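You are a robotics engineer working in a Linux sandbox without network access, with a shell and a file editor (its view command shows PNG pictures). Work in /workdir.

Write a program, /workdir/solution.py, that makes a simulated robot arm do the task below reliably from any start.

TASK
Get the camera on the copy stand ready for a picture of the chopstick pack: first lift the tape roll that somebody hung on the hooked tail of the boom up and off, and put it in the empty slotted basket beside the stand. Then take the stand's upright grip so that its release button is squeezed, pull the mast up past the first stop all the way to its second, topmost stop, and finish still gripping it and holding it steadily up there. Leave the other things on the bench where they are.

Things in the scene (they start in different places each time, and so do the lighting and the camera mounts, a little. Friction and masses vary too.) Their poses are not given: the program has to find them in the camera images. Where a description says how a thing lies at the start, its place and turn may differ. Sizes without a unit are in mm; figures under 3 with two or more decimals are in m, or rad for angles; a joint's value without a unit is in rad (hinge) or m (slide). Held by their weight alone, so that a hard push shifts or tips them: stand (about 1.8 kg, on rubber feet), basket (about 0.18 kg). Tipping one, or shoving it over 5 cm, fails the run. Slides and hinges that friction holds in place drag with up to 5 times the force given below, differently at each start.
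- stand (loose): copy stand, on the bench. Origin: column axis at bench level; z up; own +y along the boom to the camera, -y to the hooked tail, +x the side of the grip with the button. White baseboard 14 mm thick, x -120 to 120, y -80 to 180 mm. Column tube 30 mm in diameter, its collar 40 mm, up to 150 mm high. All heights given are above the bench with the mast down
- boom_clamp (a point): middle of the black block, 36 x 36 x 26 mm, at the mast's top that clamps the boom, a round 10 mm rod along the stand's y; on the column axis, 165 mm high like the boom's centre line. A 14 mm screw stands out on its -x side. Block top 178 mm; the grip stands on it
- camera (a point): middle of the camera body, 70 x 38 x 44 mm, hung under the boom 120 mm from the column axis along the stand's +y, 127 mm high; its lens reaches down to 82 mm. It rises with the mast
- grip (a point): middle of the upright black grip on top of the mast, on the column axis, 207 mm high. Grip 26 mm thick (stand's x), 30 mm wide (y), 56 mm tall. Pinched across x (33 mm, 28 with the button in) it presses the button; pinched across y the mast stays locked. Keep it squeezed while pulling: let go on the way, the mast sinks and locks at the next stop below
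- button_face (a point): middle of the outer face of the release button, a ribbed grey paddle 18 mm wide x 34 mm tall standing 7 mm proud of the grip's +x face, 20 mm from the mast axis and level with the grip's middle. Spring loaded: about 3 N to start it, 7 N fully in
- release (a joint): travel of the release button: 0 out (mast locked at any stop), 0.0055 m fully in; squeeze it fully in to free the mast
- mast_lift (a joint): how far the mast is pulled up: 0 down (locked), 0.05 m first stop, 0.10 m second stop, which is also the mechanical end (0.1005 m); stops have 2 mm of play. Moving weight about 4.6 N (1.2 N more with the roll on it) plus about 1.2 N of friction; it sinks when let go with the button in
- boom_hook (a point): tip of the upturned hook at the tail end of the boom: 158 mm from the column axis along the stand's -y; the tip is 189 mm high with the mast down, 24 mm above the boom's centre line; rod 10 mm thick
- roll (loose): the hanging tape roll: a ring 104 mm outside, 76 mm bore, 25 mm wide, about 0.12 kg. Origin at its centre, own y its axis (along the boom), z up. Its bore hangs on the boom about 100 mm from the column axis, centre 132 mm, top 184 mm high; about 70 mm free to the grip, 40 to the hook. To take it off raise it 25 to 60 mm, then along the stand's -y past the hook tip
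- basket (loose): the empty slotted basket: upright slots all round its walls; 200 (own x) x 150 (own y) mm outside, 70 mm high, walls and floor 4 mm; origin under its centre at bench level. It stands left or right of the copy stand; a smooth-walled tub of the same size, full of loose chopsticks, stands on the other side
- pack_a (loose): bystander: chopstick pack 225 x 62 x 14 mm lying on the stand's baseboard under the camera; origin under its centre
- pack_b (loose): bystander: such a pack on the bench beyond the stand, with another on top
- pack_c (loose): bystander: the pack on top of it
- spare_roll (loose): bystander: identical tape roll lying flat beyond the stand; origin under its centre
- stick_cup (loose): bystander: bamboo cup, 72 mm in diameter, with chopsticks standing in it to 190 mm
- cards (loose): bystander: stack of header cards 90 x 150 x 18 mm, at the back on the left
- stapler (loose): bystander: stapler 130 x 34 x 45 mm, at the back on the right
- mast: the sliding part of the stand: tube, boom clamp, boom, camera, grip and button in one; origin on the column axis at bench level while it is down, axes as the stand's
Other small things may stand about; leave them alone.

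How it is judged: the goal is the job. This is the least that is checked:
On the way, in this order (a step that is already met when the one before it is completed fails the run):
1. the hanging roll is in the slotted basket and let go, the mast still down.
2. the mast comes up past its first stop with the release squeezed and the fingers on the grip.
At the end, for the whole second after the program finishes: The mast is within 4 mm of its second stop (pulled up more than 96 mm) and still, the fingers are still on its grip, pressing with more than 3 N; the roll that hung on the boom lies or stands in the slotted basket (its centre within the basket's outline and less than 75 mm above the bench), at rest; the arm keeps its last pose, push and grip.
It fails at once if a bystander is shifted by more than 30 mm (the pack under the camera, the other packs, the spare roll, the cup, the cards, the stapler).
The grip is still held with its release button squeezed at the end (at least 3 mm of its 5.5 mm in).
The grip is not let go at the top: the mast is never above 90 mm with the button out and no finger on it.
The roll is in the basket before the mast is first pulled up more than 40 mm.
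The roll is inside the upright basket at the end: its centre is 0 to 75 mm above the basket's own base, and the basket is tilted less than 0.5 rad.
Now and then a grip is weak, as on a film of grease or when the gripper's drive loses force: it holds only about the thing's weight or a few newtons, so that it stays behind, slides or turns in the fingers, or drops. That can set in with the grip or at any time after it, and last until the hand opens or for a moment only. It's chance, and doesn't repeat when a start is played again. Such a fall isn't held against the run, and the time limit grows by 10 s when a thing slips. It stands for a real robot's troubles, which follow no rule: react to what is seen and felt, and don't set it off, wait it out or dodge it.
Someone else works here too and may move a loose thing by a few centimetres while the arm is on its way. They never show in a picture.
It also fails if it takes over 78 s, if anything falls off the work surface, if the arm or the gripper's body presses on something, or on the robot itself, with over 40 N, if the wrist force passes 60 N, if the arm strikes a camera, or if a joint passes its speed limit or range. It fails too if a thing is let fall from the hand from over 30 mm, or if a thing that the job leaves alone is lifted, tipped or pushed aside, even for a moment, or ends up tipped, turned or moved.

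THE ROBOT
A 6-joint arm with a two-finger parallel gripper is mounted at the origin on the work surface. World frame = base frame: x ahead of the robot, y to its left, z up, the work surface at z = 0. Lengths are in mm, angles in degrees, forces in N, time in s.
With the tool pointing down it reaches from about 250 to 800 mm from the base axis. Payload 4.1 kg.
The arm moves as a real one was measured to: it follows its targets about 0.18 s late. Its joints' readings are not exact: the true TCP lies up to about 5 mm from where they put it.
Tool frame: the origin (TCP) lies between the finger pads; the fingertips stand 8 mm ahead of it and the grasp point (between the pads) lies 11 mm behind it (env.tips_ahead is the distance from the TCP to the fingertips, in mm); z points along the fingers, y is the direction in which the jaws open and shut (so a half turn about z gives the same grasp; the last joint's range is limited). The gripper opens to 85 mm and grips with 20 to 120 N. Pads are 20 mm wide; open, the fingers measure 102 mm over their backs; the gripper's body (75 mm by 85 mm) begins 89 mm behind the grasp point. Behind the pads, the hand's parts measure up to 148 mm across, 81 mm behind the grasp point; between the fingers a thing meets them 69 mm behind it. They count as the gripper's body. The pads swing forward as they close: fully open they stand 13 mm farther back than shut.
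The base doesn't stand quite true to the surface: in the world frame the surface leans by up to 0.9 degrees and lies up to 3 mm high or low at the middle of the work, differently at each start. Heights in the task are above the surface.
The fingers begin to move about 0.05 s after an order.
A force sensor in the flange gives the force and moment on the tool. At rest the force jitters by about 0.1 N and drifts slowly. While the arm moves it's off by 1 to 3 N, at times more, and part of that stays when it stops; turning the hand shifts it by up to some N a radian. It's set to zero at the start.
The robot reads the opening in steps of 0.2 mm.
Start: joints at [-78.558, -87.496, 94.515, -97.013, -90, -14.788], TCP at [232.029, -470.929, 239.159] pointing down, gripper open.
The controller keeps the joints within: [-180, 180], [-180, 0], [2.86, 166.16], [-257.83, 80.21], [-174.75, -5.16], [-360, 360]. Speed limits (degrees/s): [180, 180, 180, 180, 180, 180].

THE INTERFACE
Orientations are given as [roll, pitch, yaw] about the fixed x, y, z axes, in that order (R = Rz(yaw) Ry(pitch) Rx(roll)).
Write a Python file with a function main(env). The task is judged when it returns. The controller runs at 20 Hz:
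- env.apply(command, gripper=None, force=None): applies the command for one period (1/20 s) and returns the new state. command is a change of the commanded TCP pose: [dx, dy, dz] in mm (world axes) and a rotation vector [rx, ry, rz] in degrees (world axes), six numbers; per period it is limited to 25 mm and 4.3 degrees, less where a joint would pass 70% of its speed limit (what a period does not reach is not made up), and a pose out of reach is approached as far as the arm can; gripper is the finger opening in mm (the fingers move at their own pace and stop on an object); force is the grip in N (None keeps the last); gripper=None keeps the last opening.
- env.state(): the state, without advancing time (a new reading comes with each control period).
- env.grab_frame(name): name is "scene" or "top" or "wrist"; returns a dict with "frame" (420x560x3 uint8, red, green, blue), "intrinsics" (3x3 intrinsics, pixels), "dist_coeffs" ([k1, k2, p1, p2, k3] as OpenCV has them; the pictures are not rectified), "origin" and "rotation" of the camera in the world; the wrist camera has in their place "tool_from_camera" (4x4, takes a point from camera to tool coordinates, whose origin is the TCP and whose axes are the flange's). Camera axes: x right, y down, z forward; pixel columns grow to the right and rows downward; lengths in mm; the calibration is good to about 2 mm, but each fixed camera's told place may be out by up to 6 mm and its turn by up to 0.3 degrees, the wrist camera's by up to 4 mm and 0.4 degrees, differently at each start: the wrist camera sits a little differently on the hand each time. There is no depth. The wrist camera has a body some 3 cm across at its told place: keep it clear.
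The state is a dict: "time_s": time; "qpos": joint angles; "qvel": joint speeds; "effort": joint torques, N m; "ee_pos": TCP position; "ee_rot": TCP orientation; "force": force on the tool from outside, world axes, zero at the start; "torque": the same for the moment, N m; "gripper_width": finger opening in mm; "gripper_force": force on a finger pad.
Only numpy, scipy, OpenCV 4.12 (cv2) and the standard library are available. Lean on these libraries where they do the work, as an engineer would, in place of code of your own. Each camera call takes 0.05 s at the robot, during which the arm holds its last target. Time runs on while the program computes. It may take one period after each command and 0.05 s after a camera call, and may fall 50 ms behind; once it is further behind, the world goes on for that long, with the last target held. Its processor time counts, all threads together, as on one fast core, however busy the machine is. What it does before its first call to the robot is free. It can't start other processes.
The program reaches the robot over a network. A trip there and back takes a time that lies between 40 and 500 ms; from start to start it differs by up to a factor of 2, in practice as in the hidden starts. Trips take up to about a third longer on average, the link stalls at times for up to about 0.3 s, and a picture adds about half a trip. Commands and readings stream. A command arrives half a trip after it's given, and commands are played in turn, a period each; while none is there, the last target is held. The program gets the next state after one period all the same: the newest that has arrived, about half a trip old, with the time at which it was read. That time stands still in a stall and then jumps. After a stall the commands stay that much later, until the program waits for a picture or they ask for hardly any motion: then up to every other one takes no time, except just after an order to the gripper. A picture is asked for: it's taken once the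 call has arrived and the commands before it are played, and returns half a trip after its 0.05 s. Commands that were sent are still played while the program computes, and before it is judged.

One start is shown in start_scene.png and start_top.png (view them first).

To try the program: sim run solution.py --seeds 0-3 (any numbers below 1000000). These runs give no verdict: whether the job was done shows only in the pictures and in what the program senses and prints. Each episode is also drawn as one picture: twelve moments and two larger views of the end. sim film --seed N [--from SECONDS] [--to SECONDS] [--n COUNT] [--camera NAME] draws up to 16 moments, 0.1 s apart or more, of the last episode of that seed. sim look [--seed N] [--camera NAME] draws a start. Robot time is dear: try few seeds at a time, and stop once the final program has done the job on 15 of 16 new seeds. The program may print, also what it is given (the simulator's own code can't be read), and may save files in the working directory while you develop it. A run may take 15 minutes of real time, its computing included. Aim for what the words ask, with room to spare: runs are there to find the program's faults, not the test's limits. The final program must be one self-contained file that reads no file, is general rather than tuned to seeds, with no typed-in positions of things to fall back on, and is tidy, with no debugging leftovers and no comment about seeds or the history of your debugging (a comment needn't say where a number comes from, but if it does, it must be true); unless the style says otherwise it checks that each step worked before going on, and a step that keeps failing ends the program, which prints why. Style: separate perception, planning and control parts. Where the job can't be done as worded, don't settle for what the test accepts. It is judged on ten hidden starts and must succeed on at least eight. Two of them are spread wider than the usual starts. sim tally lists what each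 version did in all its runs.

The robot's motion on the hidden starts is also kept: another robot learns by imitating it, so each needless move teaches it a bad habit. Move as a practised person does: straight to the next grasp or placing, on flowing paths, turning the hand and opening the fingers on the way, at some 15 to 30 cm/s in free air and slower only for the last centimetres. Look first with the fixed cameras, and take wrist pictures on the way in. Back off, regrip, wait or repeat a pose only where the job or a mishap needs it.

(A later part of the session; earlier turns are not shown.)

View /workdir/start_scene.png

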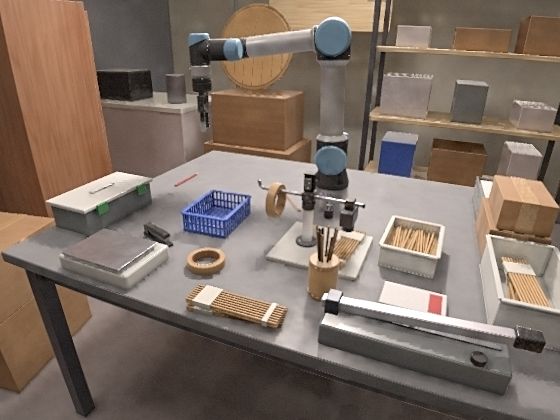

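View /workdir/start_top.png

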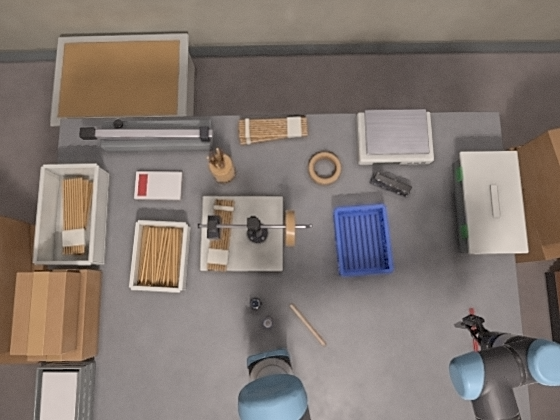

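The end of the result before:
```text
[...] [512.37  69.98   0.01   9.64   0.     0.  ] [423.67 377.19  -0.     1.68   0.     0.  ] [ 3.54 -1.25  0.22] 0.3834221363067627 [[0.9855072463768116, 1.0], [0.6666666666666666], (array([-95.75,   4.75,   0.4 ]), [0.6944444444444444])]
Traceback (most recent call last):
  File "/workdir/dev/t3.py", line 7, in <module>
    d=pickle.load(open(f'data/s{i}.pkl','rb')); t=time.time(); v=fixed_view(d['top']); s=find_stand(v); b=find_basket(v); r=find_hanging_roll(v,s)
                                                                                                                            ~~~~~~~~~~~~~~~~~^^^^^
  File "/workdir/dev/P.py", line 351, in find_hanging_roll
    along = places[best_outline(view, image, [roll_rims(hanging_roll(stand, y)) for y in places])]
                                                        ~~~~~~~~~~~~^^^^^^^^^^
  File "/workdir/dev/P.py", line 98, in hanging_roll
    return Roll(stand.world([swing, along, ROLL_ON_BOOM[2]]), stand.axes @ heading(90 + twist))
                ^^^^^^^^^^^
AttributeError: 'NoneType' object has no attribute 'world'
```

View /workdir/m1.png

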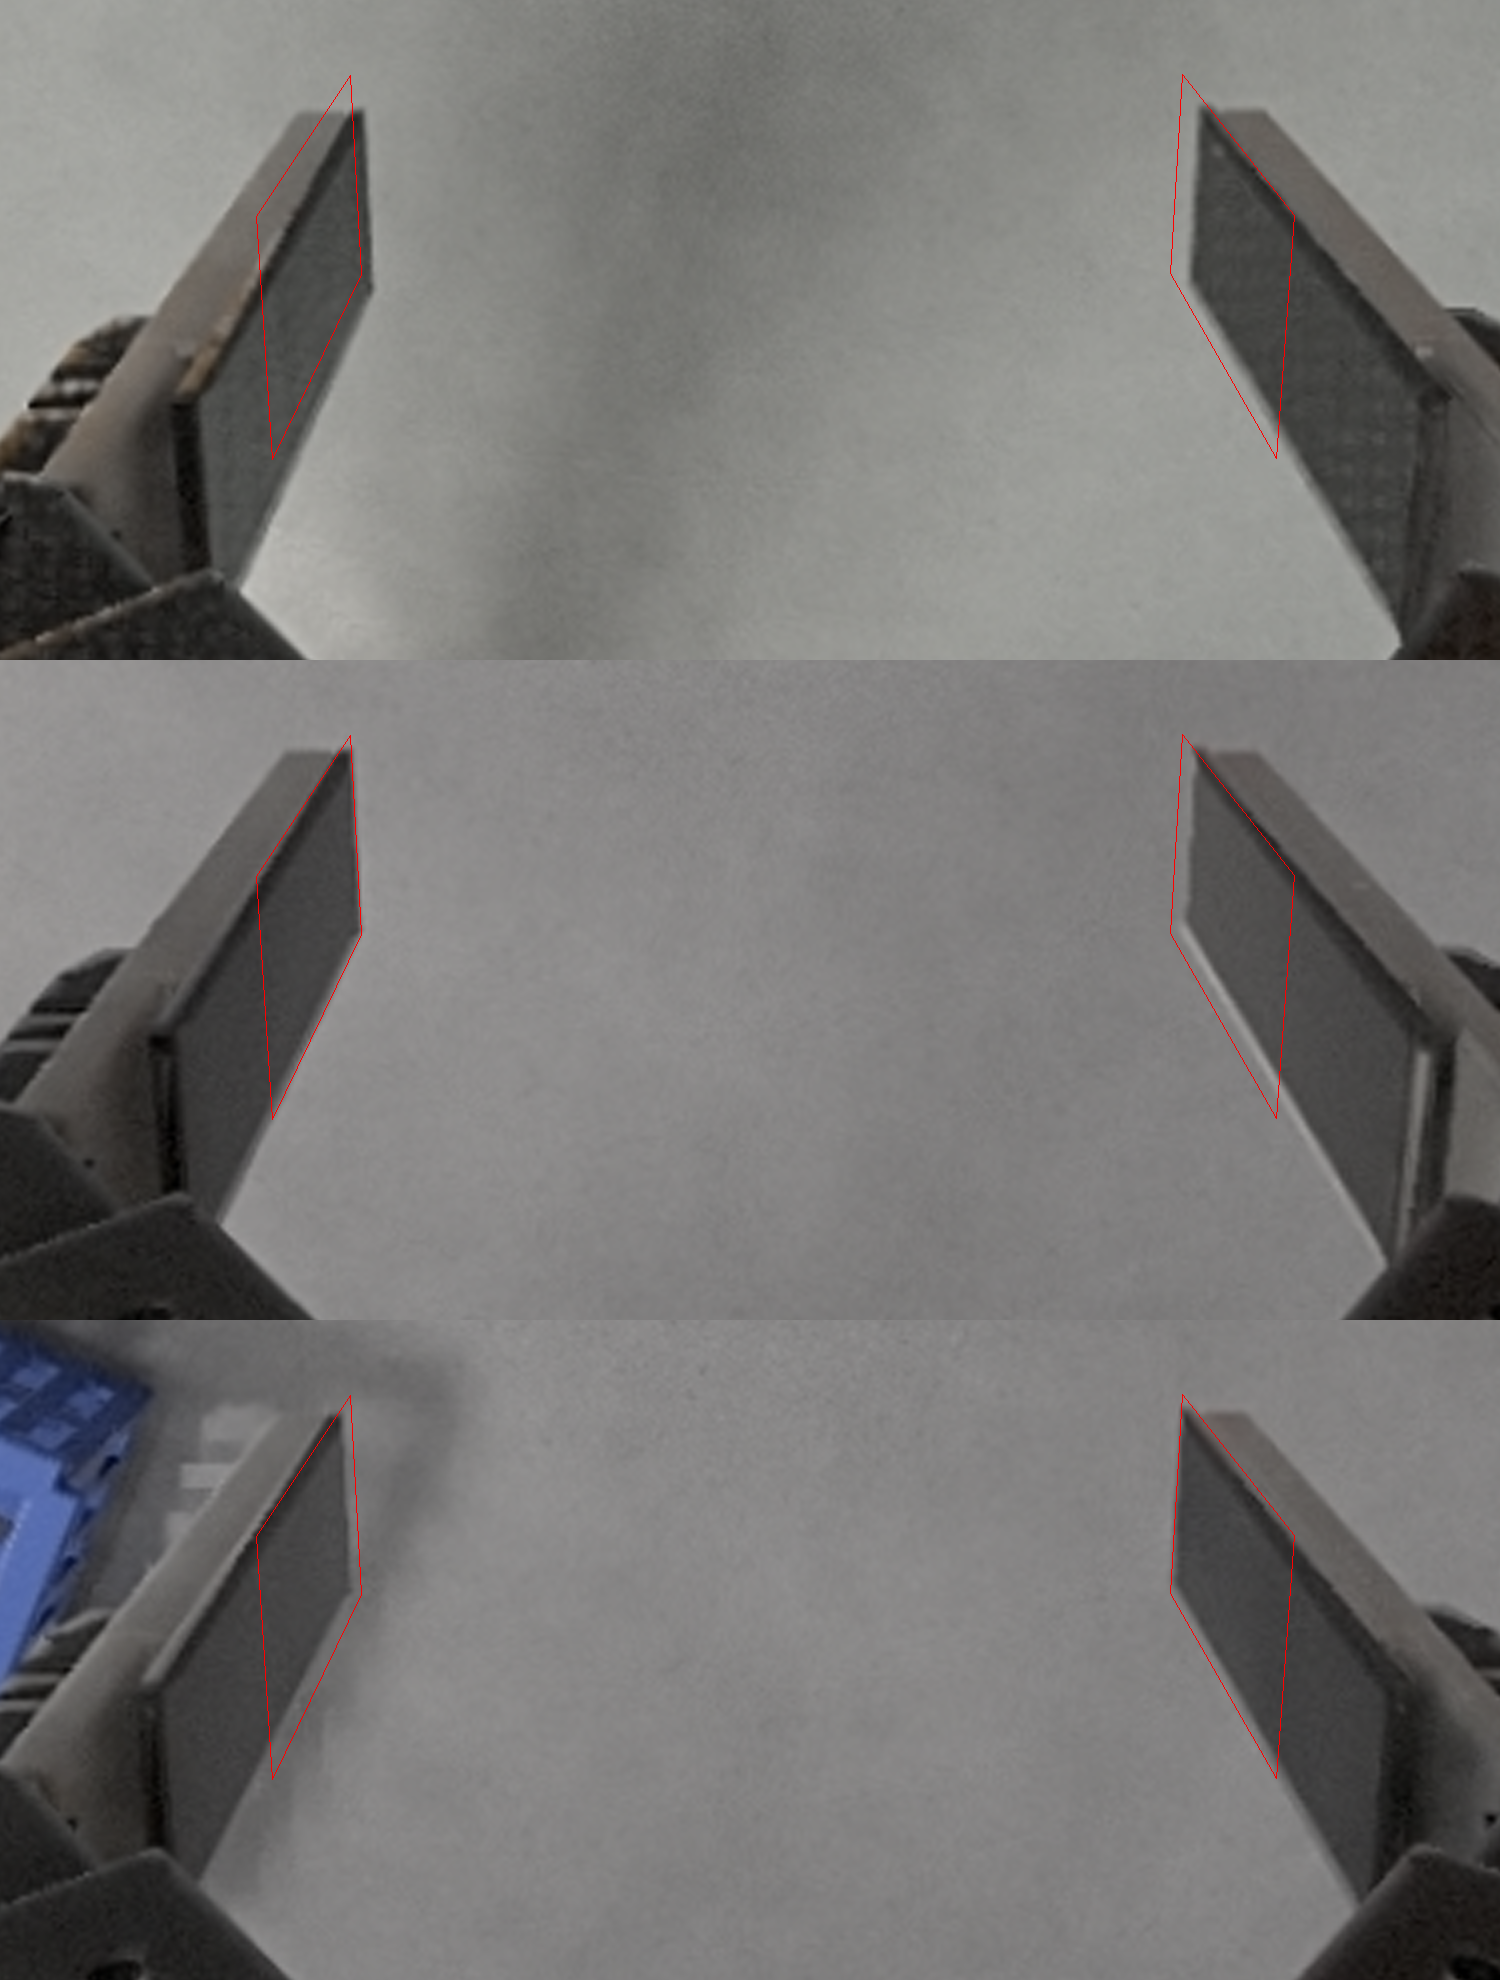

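```bash
cd /workdir; python3 - <<'E'
s=open('src/b_perc.py').read()
s=s.replace("return Frame(pose) if min(shares) > 0.5 else None","return Frame(pose) if shares[0] > 0.55 else None")
open('src/b_perc.py','w').write(s)
E
cat src/a_head.py src/b_perc.py > dev/P.py; rm m1.png; python3 dev/t3.py
```

View /workdir/m1.png

```text
[ 624.97 -123.9    -0.    -36.52    0.      0.  ] [435.8  375.91   0.    -3.74   0.     0.  ] [ 2.54 -1.57  1.3 ] 0.31971049308776855 [[0.9285714285714286, 1.0], [0.5888888888888889], (array([-96.2 ,   2.46,   0.22]), [0.8055555555555556])]
[561.03 112.05  -0.01  10.23   0.     0.  ] [ 530.7  -436.94    0.     -0.43    0.      0.  ] [2.06 2.2  1.06] 0.36505746841430664 [[0.9710144927536232, 1.0], [0.6222222222222222], (array([-103.59,    2.3 ,    3.43]), [0.6111111111111112])]
[512.37  69.98   0.01   9.64   0.     0.  ] [423.67 377.19  -0.     1.68   0.     0.  ] [ 3.54 -1.25  0.22] 0.37719058990478516 [[0.9855072463768116, 1.0], [0.6666666666666666], (array([-95.75,   4.75,   0.4 ]), [0.6944444444444444])]
[421.28  58.35  -0.02  13.75  -0.     0.  ] [ 546.45 -313.77    0.01    3.44    0.      0.  ] [ 0.14 -0.67  2.75] 0.40032529830932617 [[0.9710144927536232, 0.0], [0.6555555555555556], (array([-99.35,  -0.8 ,   0.37]), [0.5945945945945946])]
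[ 478.24 -150.61   -0.01  -12.18    0.      0.  ] [ 435.86 -380.57    0.     -5.32    0.      0.  ] [-2.43 -1.22  1.13] 0.32424116134643555 [[0.9, 0.6], [0.5555555555555556], (array([-103.78,   -2.61,    1.22]), [0.5526315789473685])]
[554.66 -73.17  -0.01 -26.82  -0.     0.  ] [ 425.27 -272.55    0.01   -1.24    0.      0.  ] [0.82 0.47 2.06] 0.41256260871887207 [[1.0, 0.0], [0.5777777777777777], (array([-94.66,   3.06,   1.89]), [0.7567567567567568])]
[ 624.97 -123.9    -0.    -36.52    0.      0.  ] [435.8  375.91   0.    -3.74   0.     0.  ] [ 2.54 -1.57  1.3 ]
Traceback (most recent call last):
  File "/workdir/dev/t3.py", line 13, in <module>
    DBG.clear(); t=time.time(); w=wrist_view(*d[k],e); s2=refind_stand(w,s); r=find_hanging_roll(w,s2); b2=fit_basket(w,b.pose[:4],4,(16,8,3)) if i and k<'w3' else None
                                                                               ~~~~~~~~~~~~~~~~~^^^^^^
  File "/workdir/dev/P.py", line 351, in find_hanging_roll
    along = places[best_outline(view, image, [roll_rims(hanging_roll(stand, y)) for y in places])]
                                                        ~~~~~~~~~~~~^^^^^^^^^^
  File "/workdir/dev/P.py", line 98, in hanging_roll
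    return Roll(stand.world([swing, along, ROLL_ON_BOOM[2]]), stand.axes @ heading(90 + twist))
                ^^^^^^^^^^^
AttributeError: 'NoneType' object has no attribute 'world'
```

```text
The path /workdir/m1.png does not exist. Please provide a valid path.
```

```bash
cd /workdir; cat > dev/t4.py <<'E'
import sys; sys.path.insert(0,'dev')
from P import *
from viz import *
import pickle,time
np.set_printoptions(precision=2,suppress=True,linewidth=160,legacy='1.25')
ims=[]
for i in range(2):
    d=pickle.load(open(f'data/h{i}.pkl','rb')); v=fixed_view(d['top']); s=find_stand(v); b=find_basket(v); e=wrist_mount_error(d['wrist'],85.5); print(s.pose,b.pose,e)
    for k in ('w1','w2','w3','w4'):
        DBG.clear(); w=wrist_view(*d[k],e); sh=np.arange(-66,67,6)
        r=search_stand(w,s.origin+box(sh,sh,(0,)),s.yaw+np.arange(-20,21,4))
        s2=fit_stand(w,s,(10,10,4,5,.3,.3),(16,8,4,2)); b2=fit_basket(w,b.pose[:4],4,(16,8,3)) if i and k<'w3' else None
        print(k,r.pose,s2 and s2.pose,b2 and b2.pose,DBG); s2=s2 or s
        if k in('w1','w3'): ims.append(draw(d[k][0],w,[s2.world(p) for p in (BOARD_TOP,GRIP,BUTTON,BLOCK,CAMERA,HOOK)]+[(b2 or b).world(BASKET)],1.7))
grid(ims,2,'m1.png')
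E
python3 dev/t4.py
```

View /workdir/m1.png

```text
[ 624.97 -123.9    -0.    -36.52    0.      0.  ] [435.8  375.91   0.    -3.74   0.     0.  ] [ 2.54 -1.57  1.3 ]
w1 [642.97 -87.9   -0.   -56.52   0.     0.  ] [ 625.88 -123.49    2.2   -35.92    0.1    -0.69] None [[0.7142857142857143, 0.8163265306122449]]
w2 [588.97 -69.9   -0.   -52.52   0.     0.  ] [ 628.86 -120.49   -5.68  -36.7    -0.11    0.16] None [[0.59375, 0.3]]
w3 [ 636.97 -117.9    -0.    -32.52    0.      0.  ] [ 625.91 -126.71    1.52  -35.86   -0.12   -0.33] None [[1.0, 0.8823529411764706]]
w4 [ 624.97 -135.9    -0.    -36.52    0.      0.  ] [ 623.47 -124.62    1.41  -35.78    0.03   -0.13] None [[0.9117647058823529, 0.3333333333333333]]
[ 501.28 -126.16   -0.01   -9.52    0.      0.  ] [ 558.14 -356.37    0.01   -2.5     0.      0.  ] [ 2.95 -1.76  1.58]
w1 [ 507.28 -132.16   -0.01  -13.52    0.      0.  ] [ 505.87 -133.91    1.36   -9.17   -0.65    0.45] [ 560.61 -357.84    6.46   -2.28    0.      0.  ] [[0.8372093023255814, 0.6122448979591837], [0.75]]
w2 [ 507.28 -132.16   -0.01  -13.52    0.      0.  ] [ 506.75 -134.     -0.62   -9.18   -0.22    0.68] [ 562.05 -358.46    6.14   -2.2     0.      0.  ] [[0.8529411764705882, 0.42857142857142855], [0.8360655737704918]]
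w3 [ 513.28 -138.16   -0.01   -5.52    0.      0.  ] [ 508.47 -134.86   -1.52   -9.09   -2.25   -0.03] None [[0.9038461538461539, 0.4857142857142857]]
w4 [ 501.28 -138.16   -0.01   -9.52    0.      0.  ] [ 505.9  -134.63   -3.27   -9.14    0.11    0.04] None [[1.0, 0.7]]
```

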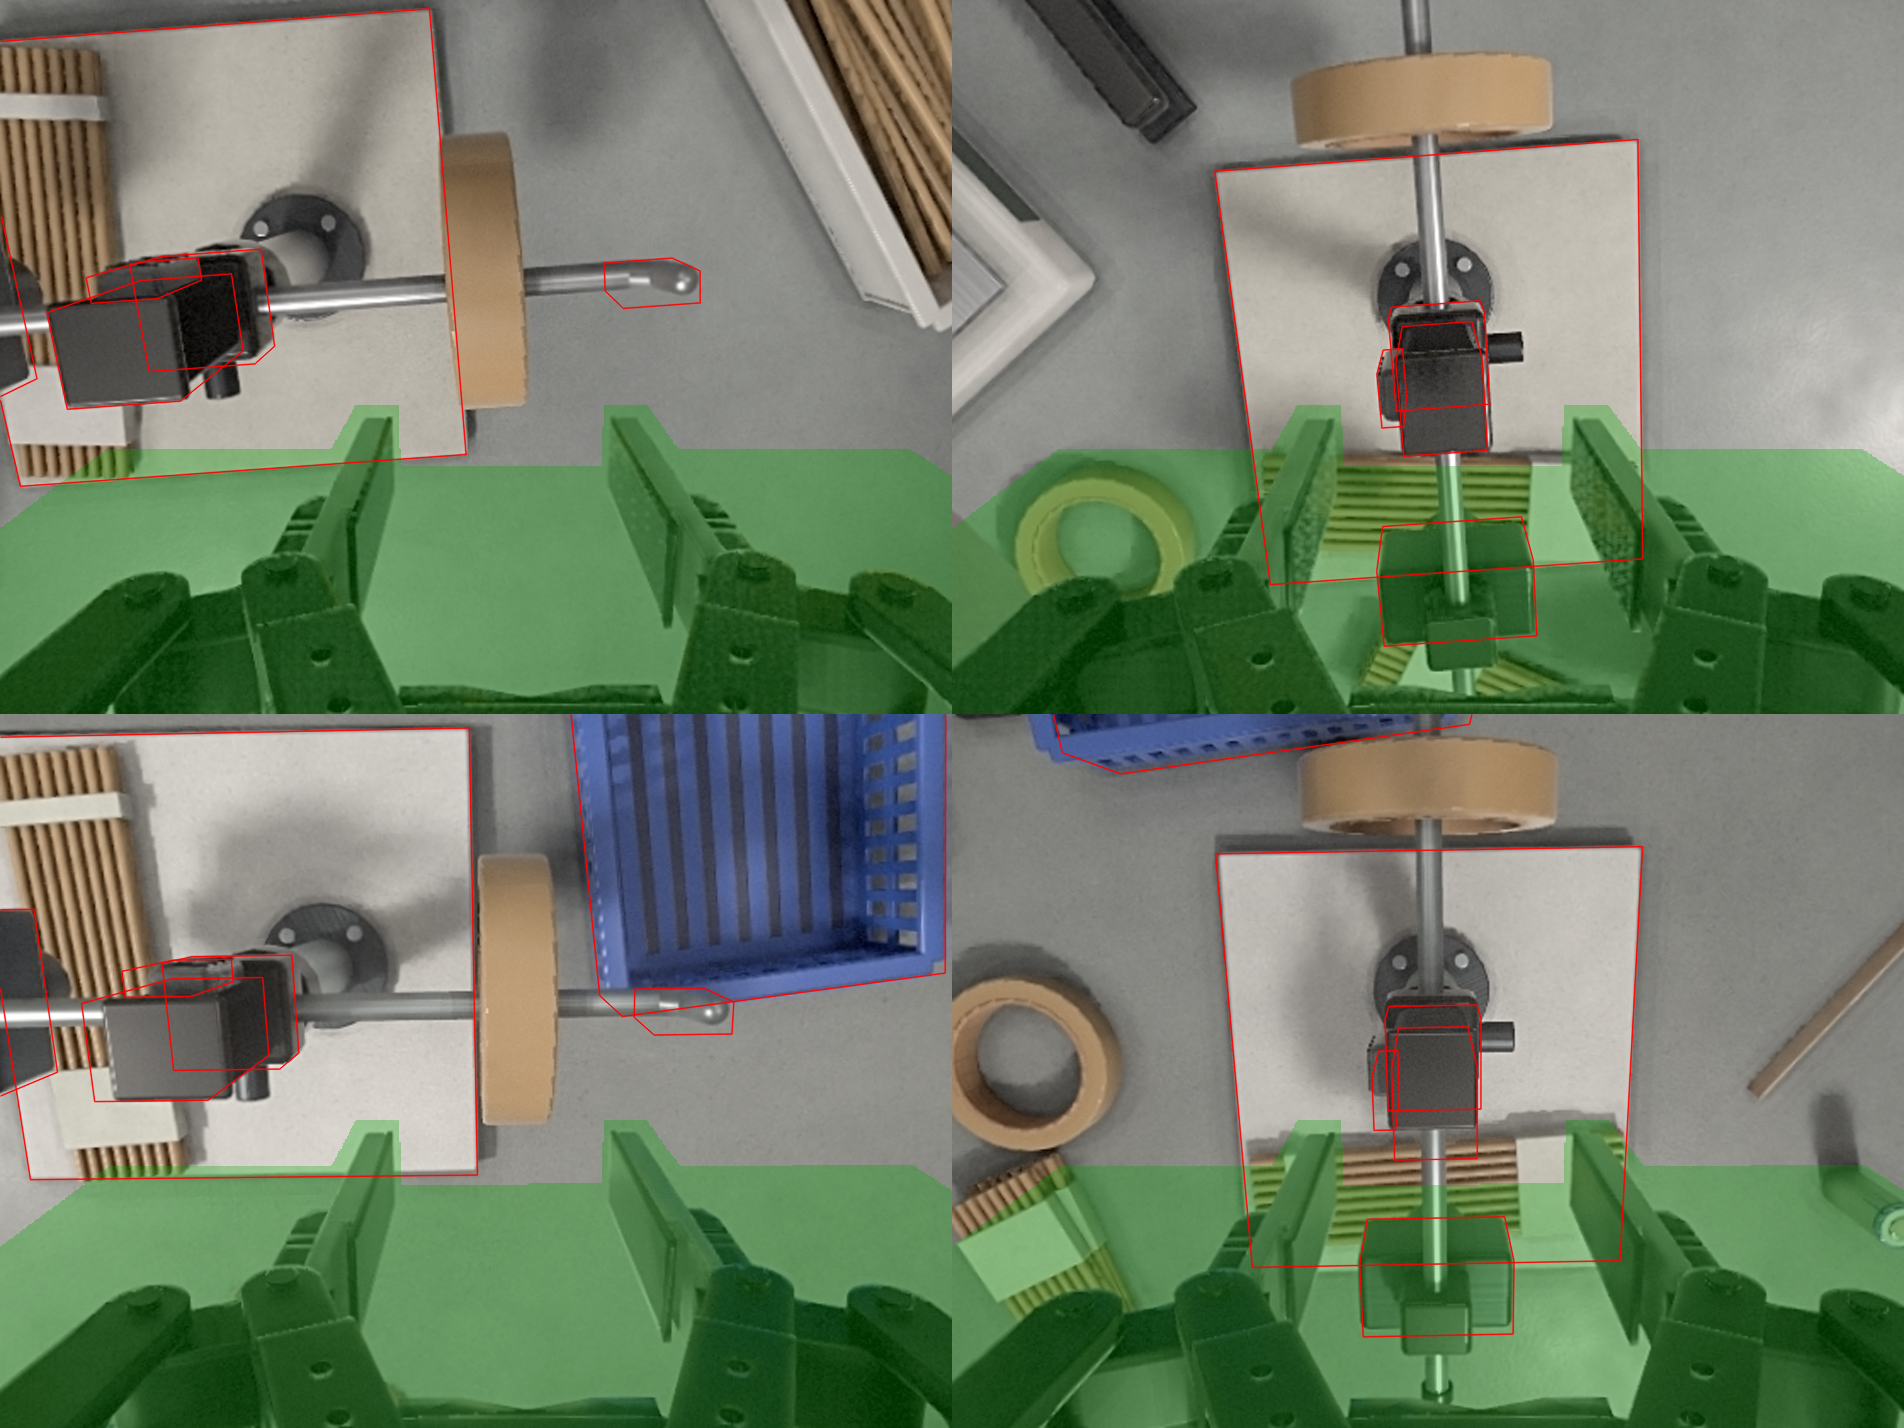

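```bash
cd /workdir; python3 - <<'E'
s=open('src/b_perc.py').read()
a=s.index("    finger = box((-12, 12), (jaw - 1"); b=s.index("    return view\n")
s=s[:a]+'''    finger = box((-11, 11), (jaw - 1, jaw + 9), (-75, 8))
    knuckle = box((-11, 11), (jaw + 3, jaw + 22), (-80, -48))
    linkage = box((-20, 13), (jaw - 4, 80), (-110, -77))
    palm = box((-20, 16), (0, 45), (-120, -108))
    for part, side in product((finger, knuckle, linkage, palm), (-1, 1)):
        view.clear[view.silhouette(state["ee_pos"] + part * (1, side, 1) @ tool.T)] = 0
'''+s[b:]
s=s.replace("    root = box((-14, 14), (opening / 2 + 4, opening / 2 + 14), (-60, -7))\n","")
a=s.index("def search_stand"); b=s.index("def fit_basket")
s=s[:a]+'''def black_map(view):
    """High where the picture is dark and colourless, as the mast's fittings are."""
    return -np.minimum(view.grey + 200 * np.clip(view.tan - 0.12, 0, 0.4), 150)


def search_stand(view, origins, yaws):
    """The candidate pose that best shows a light board, black fittings and a tan pack."""
    edge = np.vstack([box((-120, 120), (-65, -25, 15, 55), (14,)),
                      box((-105, -65, 65, 105), (-80,), (14,)), box((-90, 90), (180,), (14,))])
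    outward = 8.0 * np.c_[np.trunc(edge[:, 0] / 120), np.trunc((edge[:, 1] - 50) / 130), 0 * edge[:, 2]]
    fittings = np.vstack([box((-8, 8), (-9, 9), (235,)), box((-24, 24), (120,), (149,)),
                          box((-18, 18), (-18, 18), (18,))])
    pack = box((-90, -45, 45, 90), (120,), (28,))
    maps = cv2.blur(cv2.merge([view.grey, black_map(view), view.tan, view.clear]), (3, 3))
    scores = []
    for yaw in yaws:
        turned = Frame((0, 0, 0, yaw))
        board, bench, black, tan = (sample(maps, view.project(origins[:, None] + turned.world(points)))
                                    for points in (edge - outward, edge + outward, fittings, pack))
        step = np.clip((board[..., 0] - bench[..., 0]) / 25, 0, 1) * (board[..., 2] < TAN_LEVEL)
        scores.append(((step - 0.4) * board[..., 3] * bench[..., 3]).sum(1)
                      + (np.clip((black[..., 1] + 115) / 60, -0.5, 0.5) * black[..., 3]).sum(1) * 1.5
                      + (((tan[..., 2] > TAN_LEVEL) - 0.5) * tan[..., 3]).sum(1))
    turn, place = np.unravel_index(np.argmax(scores), np.shape(scores))
    return Frame(np.r_[origins[place], yaws[turn]])


def fit_stand(view, guess, spread, reaches, lift=None):
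    """Refine the stand's pose on its board, and on its grip too if the mast's lift is given.

    Returns None if the picture doesn't bear the pose out.
    """
    mast = [part + UP * (lift or 0) for part in (CAMERA, BOOM, BLOCK, GRIP_CAP, GRIP_FOOT, BUTTON)]
    images = [view.grey] + [None] * 5 + [None if lift is None else black_map(view)]

    def model(pose):
        stand = Frame(pose)
        return [stand.world(part) for part in (BOARD_TOP, PACK, COLUMN, *mast)]

    pose, shares = fit_outlines(view, images, model, guess.pose, spread, reaches)
    DBG.append(np.round(shares,2))
    return Frame(pose) if shares[0] > 0.55 else None

DBG=[]

def find_stand(top):
    """Search the top picture for the stand: any black spot within reach may be its grip."""
    black = cv2.morphologyEx(cv2.blur(black_map(top), (5, 5)), cv2.MORPH_TOPHAT, np.ones((35, 35), np.uint8))
    rows, columns = np.nonzero(((black > 28) & (top.blue < BLUE_LEVEL))[::2, ::2])
    origins = top.on_plane(2.0 * np.c_[columns, rows], GRIP[:, 2].max()) * (1, 1, 0)
    distance = np.linalg.norm(origins, axis=1)
    origins = origins[(distance > 250) & (distance < 820) & (origins[:, 0] > np.abs(origins[:, 1]))]
    if not len(origins):
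        return None
    rough = search_stand(top, origins, np.arange(-90, 91, 6))
    return fit_stand(top, rough, (10, 10, 0, 5, 0, 0), (5, 3, 2))


def refind_stand(wrist, stand):
    """Measure the stand from close by, allowing for its having been moved."""
    shifts = np.arange(-66, 67, 6)
    rough = search_stand(wrist, stand.origin + box(shifts, shifts, (0,)), stand.yaw + np.arange(-20, 21, 4))
    DBG.append(rough.pose[:4])
    level = fit_stand(wrist, rough, (10, 10, 3, 5, 0, 0), (14, 7, 3))
    return level and fit_stand(wrist, level, (3, 3, 2, 1, 0.3, 0.3), (8, 4, 2), 0.0)


'''+s[b:]
open('src/b_perc.py','w').write(s)
s=open('src/a_head.py').read()
s=s.replace("BUTTON = box","GRIP_CAP = box((-13.5, 13.5), (-15.5, 15.5), (232, 235))\nGRIP_FOOT = box((-13, 13), (-15, 15), (179, 225))\nBUTTON = box")
open('src/a_head.py','w').write(s)
E
cat src/a_head.py src/b_perc.py > dev/P.py; sed -i 's/(BOARD_TOP,GRIP,BUTTON,BLOCK,CAMERA,HOOK)/(BOARD_TOP,GRIP_CAP,CAMERA)/' dev/t3.py; python3 dev/t3.py
cat > dev/t5.py <<'E'
import sys; sys.path.insert(0,'dev')
from P import *
from viz import *
import pickle
sh=pickle.load(open('data/s0.pkl','rb'))['top']; sh['origin']=np.array([345,0,1328.]); ims=[]
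for i in range(100,148):
    sh['frame']=cv2.imread(f'looks/top_{i}.png')[...,::-1].copy(); v=fixed_view(sh); s=find_stand(v); b=find_basket(v); r=s and find_hanging_roll(v,s)
    if not(s and b and r): print(i,s,b,r)
    P=([s.world(BOARD_TOP)] if s else [])+([b.world(BASKET)] if b else [])+([roll_rims(r)] if r else [])
    ims.append(cv2.resize(draw(sh,v,P,1)[100:380,70:490],None,fx=.72,fy=.72,interpolation=cv2.INTER_AREA))
grid(ims,6,'m2.png')
E
python3 dev/t5.py
```

View /workdir/m1.png

```text
[ 624.91 -123.84    0.    -36.52    0.      0.  ] [435.8  375.91   0.    -3.74   0.     0.  ] [ 2.54 -1.57  1.3 ] 0.22866272926330566 [array([0.99]), [0.5888888888888889], (array([-92.81,  -0.03,   0.04]), [0.6111111111111112])]
[561.01 112.13   0.    10.23   0.     0.  ] [ 530.7  -436.94    0.     -0.43    0.      0.  ] [2.06 2.2  1.06] 0.1983642578125 [array([0.96]), [0.6222222222222222], (array([-103.31,    3.02,    3.51]), [0.7777777777777778])]
[512.37  70.     0.     9.64   0.     0.  ] [423.67 377.19  -0.     1.68   0.     0.  ] [ 3.54 -1.25  0.22] 0.23983216285705566 [array([0.99]), [0.6666666666666666], (array([-96.24,   5.75,   0.39]), [0.5833333333333334])]
[421.28  58.35   0.    13.75   0.     0.  ] [ 546.45 -313.77    0.01    3.44    0.      0.  ] [ 0.14 -0.67  2.75] 0.2483532428741455 [array([0.97]), [0.6555555555555556], (array([-99.33,  -0.23,   0.7 ]), [0.5135135135135135])]
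[ 478.32 -150.57    0.    -12.18    0.      0.  ] [ 435.86 -380.57    0.     -5.32    0.      0.  ] [-2.43 -1.22  1.13] 0.23750805854797363 [array([0.93]), [0.5555555555555556], (array([-103.56,   -2.77,   -0.49]), [0.7105263157894737])]
[554.67 -73.17   0.   -26.82   0.     0.  ] [ 425.27 -272.55    0.01   -1.24    0.      0.  ] [0.82 0.47 2.06] 0.2282698154449463 [array([1.]), [0.5777777777777777], (array([-94.51,   2.76,   1.96]), [0.7837837837837838])]
[ 624.91 -123.84    0.    -36.52    0.      0.  ] [435.8  375.91   0.    -3.74   0.     0.  ] [ 2.54 -1.57  1.3 ]
w1 [ 626.02 -123.44    1.49  -35.8     0.4    -0.39] [ 625.21 -125.34  208.48] [ 567.64 -202.87  132.54] None 0.08 [array([ 624.91, -129.84,    0.  ,  -36.52]), array([0.79]), array([0.79, 0.9 ]), (array([-97.29,  -0.03,  -0.71]), [0.8111111111111111])]
w2 [ 626.07 -122.38   -3.17  -37.52   -0.23   -0.66] [ 624.29 -122.02  203.83] [ 565.62 -202.34  128.47] None 0.07 [array([ 630.91, -123.84,    0.  ,  -36.52]), array([0.71]), array([0.61, 0.8 ]), (array([-99.73,   1.8 ,   2.27]), [0.8444444444444444])]
w3 [ 626.01 -126.61    1.77  -35.86    0.08   -0.37] [ 625.3  -127.35  208.76] [ 568.55 -204.58  133.29] None 0.08 [array([ 630.91, -123.84,    0.  ,  -36.52]), array([0.91]), array([0.95, 0.88]), (array([-96.21,   0.28,  -0.32]), [0.6333333333333333])]
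w4 [ 623.32 -124.84    1.44  -35.79    0.67   -0.44] [ 622.33 -127.69  208.41] [ 566.66 -204.82  132.08] None 0.08 [array([ 618.91, -123.84,    0.  ,  -32.52]), array([0.97]), array([0.94, 0.87]), (array([-96.17,   1.73,   0.73]), [0.5697674418604651])]
[ 501.28 -126.11    0.     -9.5     0.      0.  ] [ 558.14 -356.37    0.01   -2.5     0.      0.  ] [ 2.95 -1.76  1.58]
w1 [ 506.68 -133.6    -2.61   -9.11    0.61   -0.05] [ 507.25 -135.93  204.38] [ 490.91 -228.44  128.37] [ 560.61 -357.84    6.46   -2.28    0.      0.  ] 0.08 [array([ 513.28, -132.11,    0.  ,   -9.5 ]), array([0.96]), array([0.9 , 0.92]), (array([-94.73,  -1.36,  -0.67]), [0.7111111111111111]), [0.75]]
w2 [ 506.89 -133.96   -2.37   -9.14    0.57   -0.19] [ 506.95 -136.13  204.62] [ 490.49 -228.41  128.65] [ 562.05 -358.46    6.14   -2.2     0.      0.  ] 0.08 [array([ 513.28, -132.11,    0.  ,   -9.5 ]), array([0.84]), array([0.93, 0.95]), (array([-94.51,  -1.28,  -0.96]), [0.7333333333333333]), [0.8360655737704918]]
w3 [ 508.4  -134.46   -2.89   -9.23    0.32   -0.31] [ 508.01 -135.74  204.11] [ 492.05 -230.39  128.48] None 0.07 [array([ 513.28, -138.11,    0.  ,   -9.5 ]), array([0.91]), array([0.86, 0.86]), (array([-96.47,  -0.65,  -0.17]), [0.6444444444444445])]
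w4 [ 505.91 -134.88   -3.31   -9.15    0.66    0.08] [ 506.96 -137.38  203.67] [ 489.52 -230.92  127.62] None 0.08 [array([ 507.28, -126.11,    0.  ,   -9.5 ]), array([1.]), array([1.  , 0.71]), (array([-95.96,  -1.21,  -1.34]), [0.5])]
100 <P.Frame object at 0x7fcd92da6ba0> None Roll(centre=array([ 533.41298993, -143.09616169,  132.        ]), axis=array([0.21793456, 0.97596338, 0.        ]))
114 <P.Frame object at 0x7fcd92da6970> None Roll(centre=array([ 489.06360336, -188.83326092,  132.        ]), axis=array([0.22794202, 0.97367471, 0.        ]))
116 <P.Frame object at 0x7fcdb74f1b70> None Roll(centre=array([487.57811002,  32.25977021, 132.        ]), axis=array([-0.47139261,  0.88192347,  0.        ]))
117 <P.Frame object at 0x7fcd92da6ba0> None Roll(centre=array([ 566.1836807 , -136.75053149,  132.        ]), axis=array([-0.23875221,  0.97108052,  0.        ]))
126 <P.Frame object at 0x7fcd92da6970> None Roll(centre=array([ 591.15913823, -169.01107056,  132.        ]), axis=array([-0.22960189,  0.97328463,  0.        ]))
```

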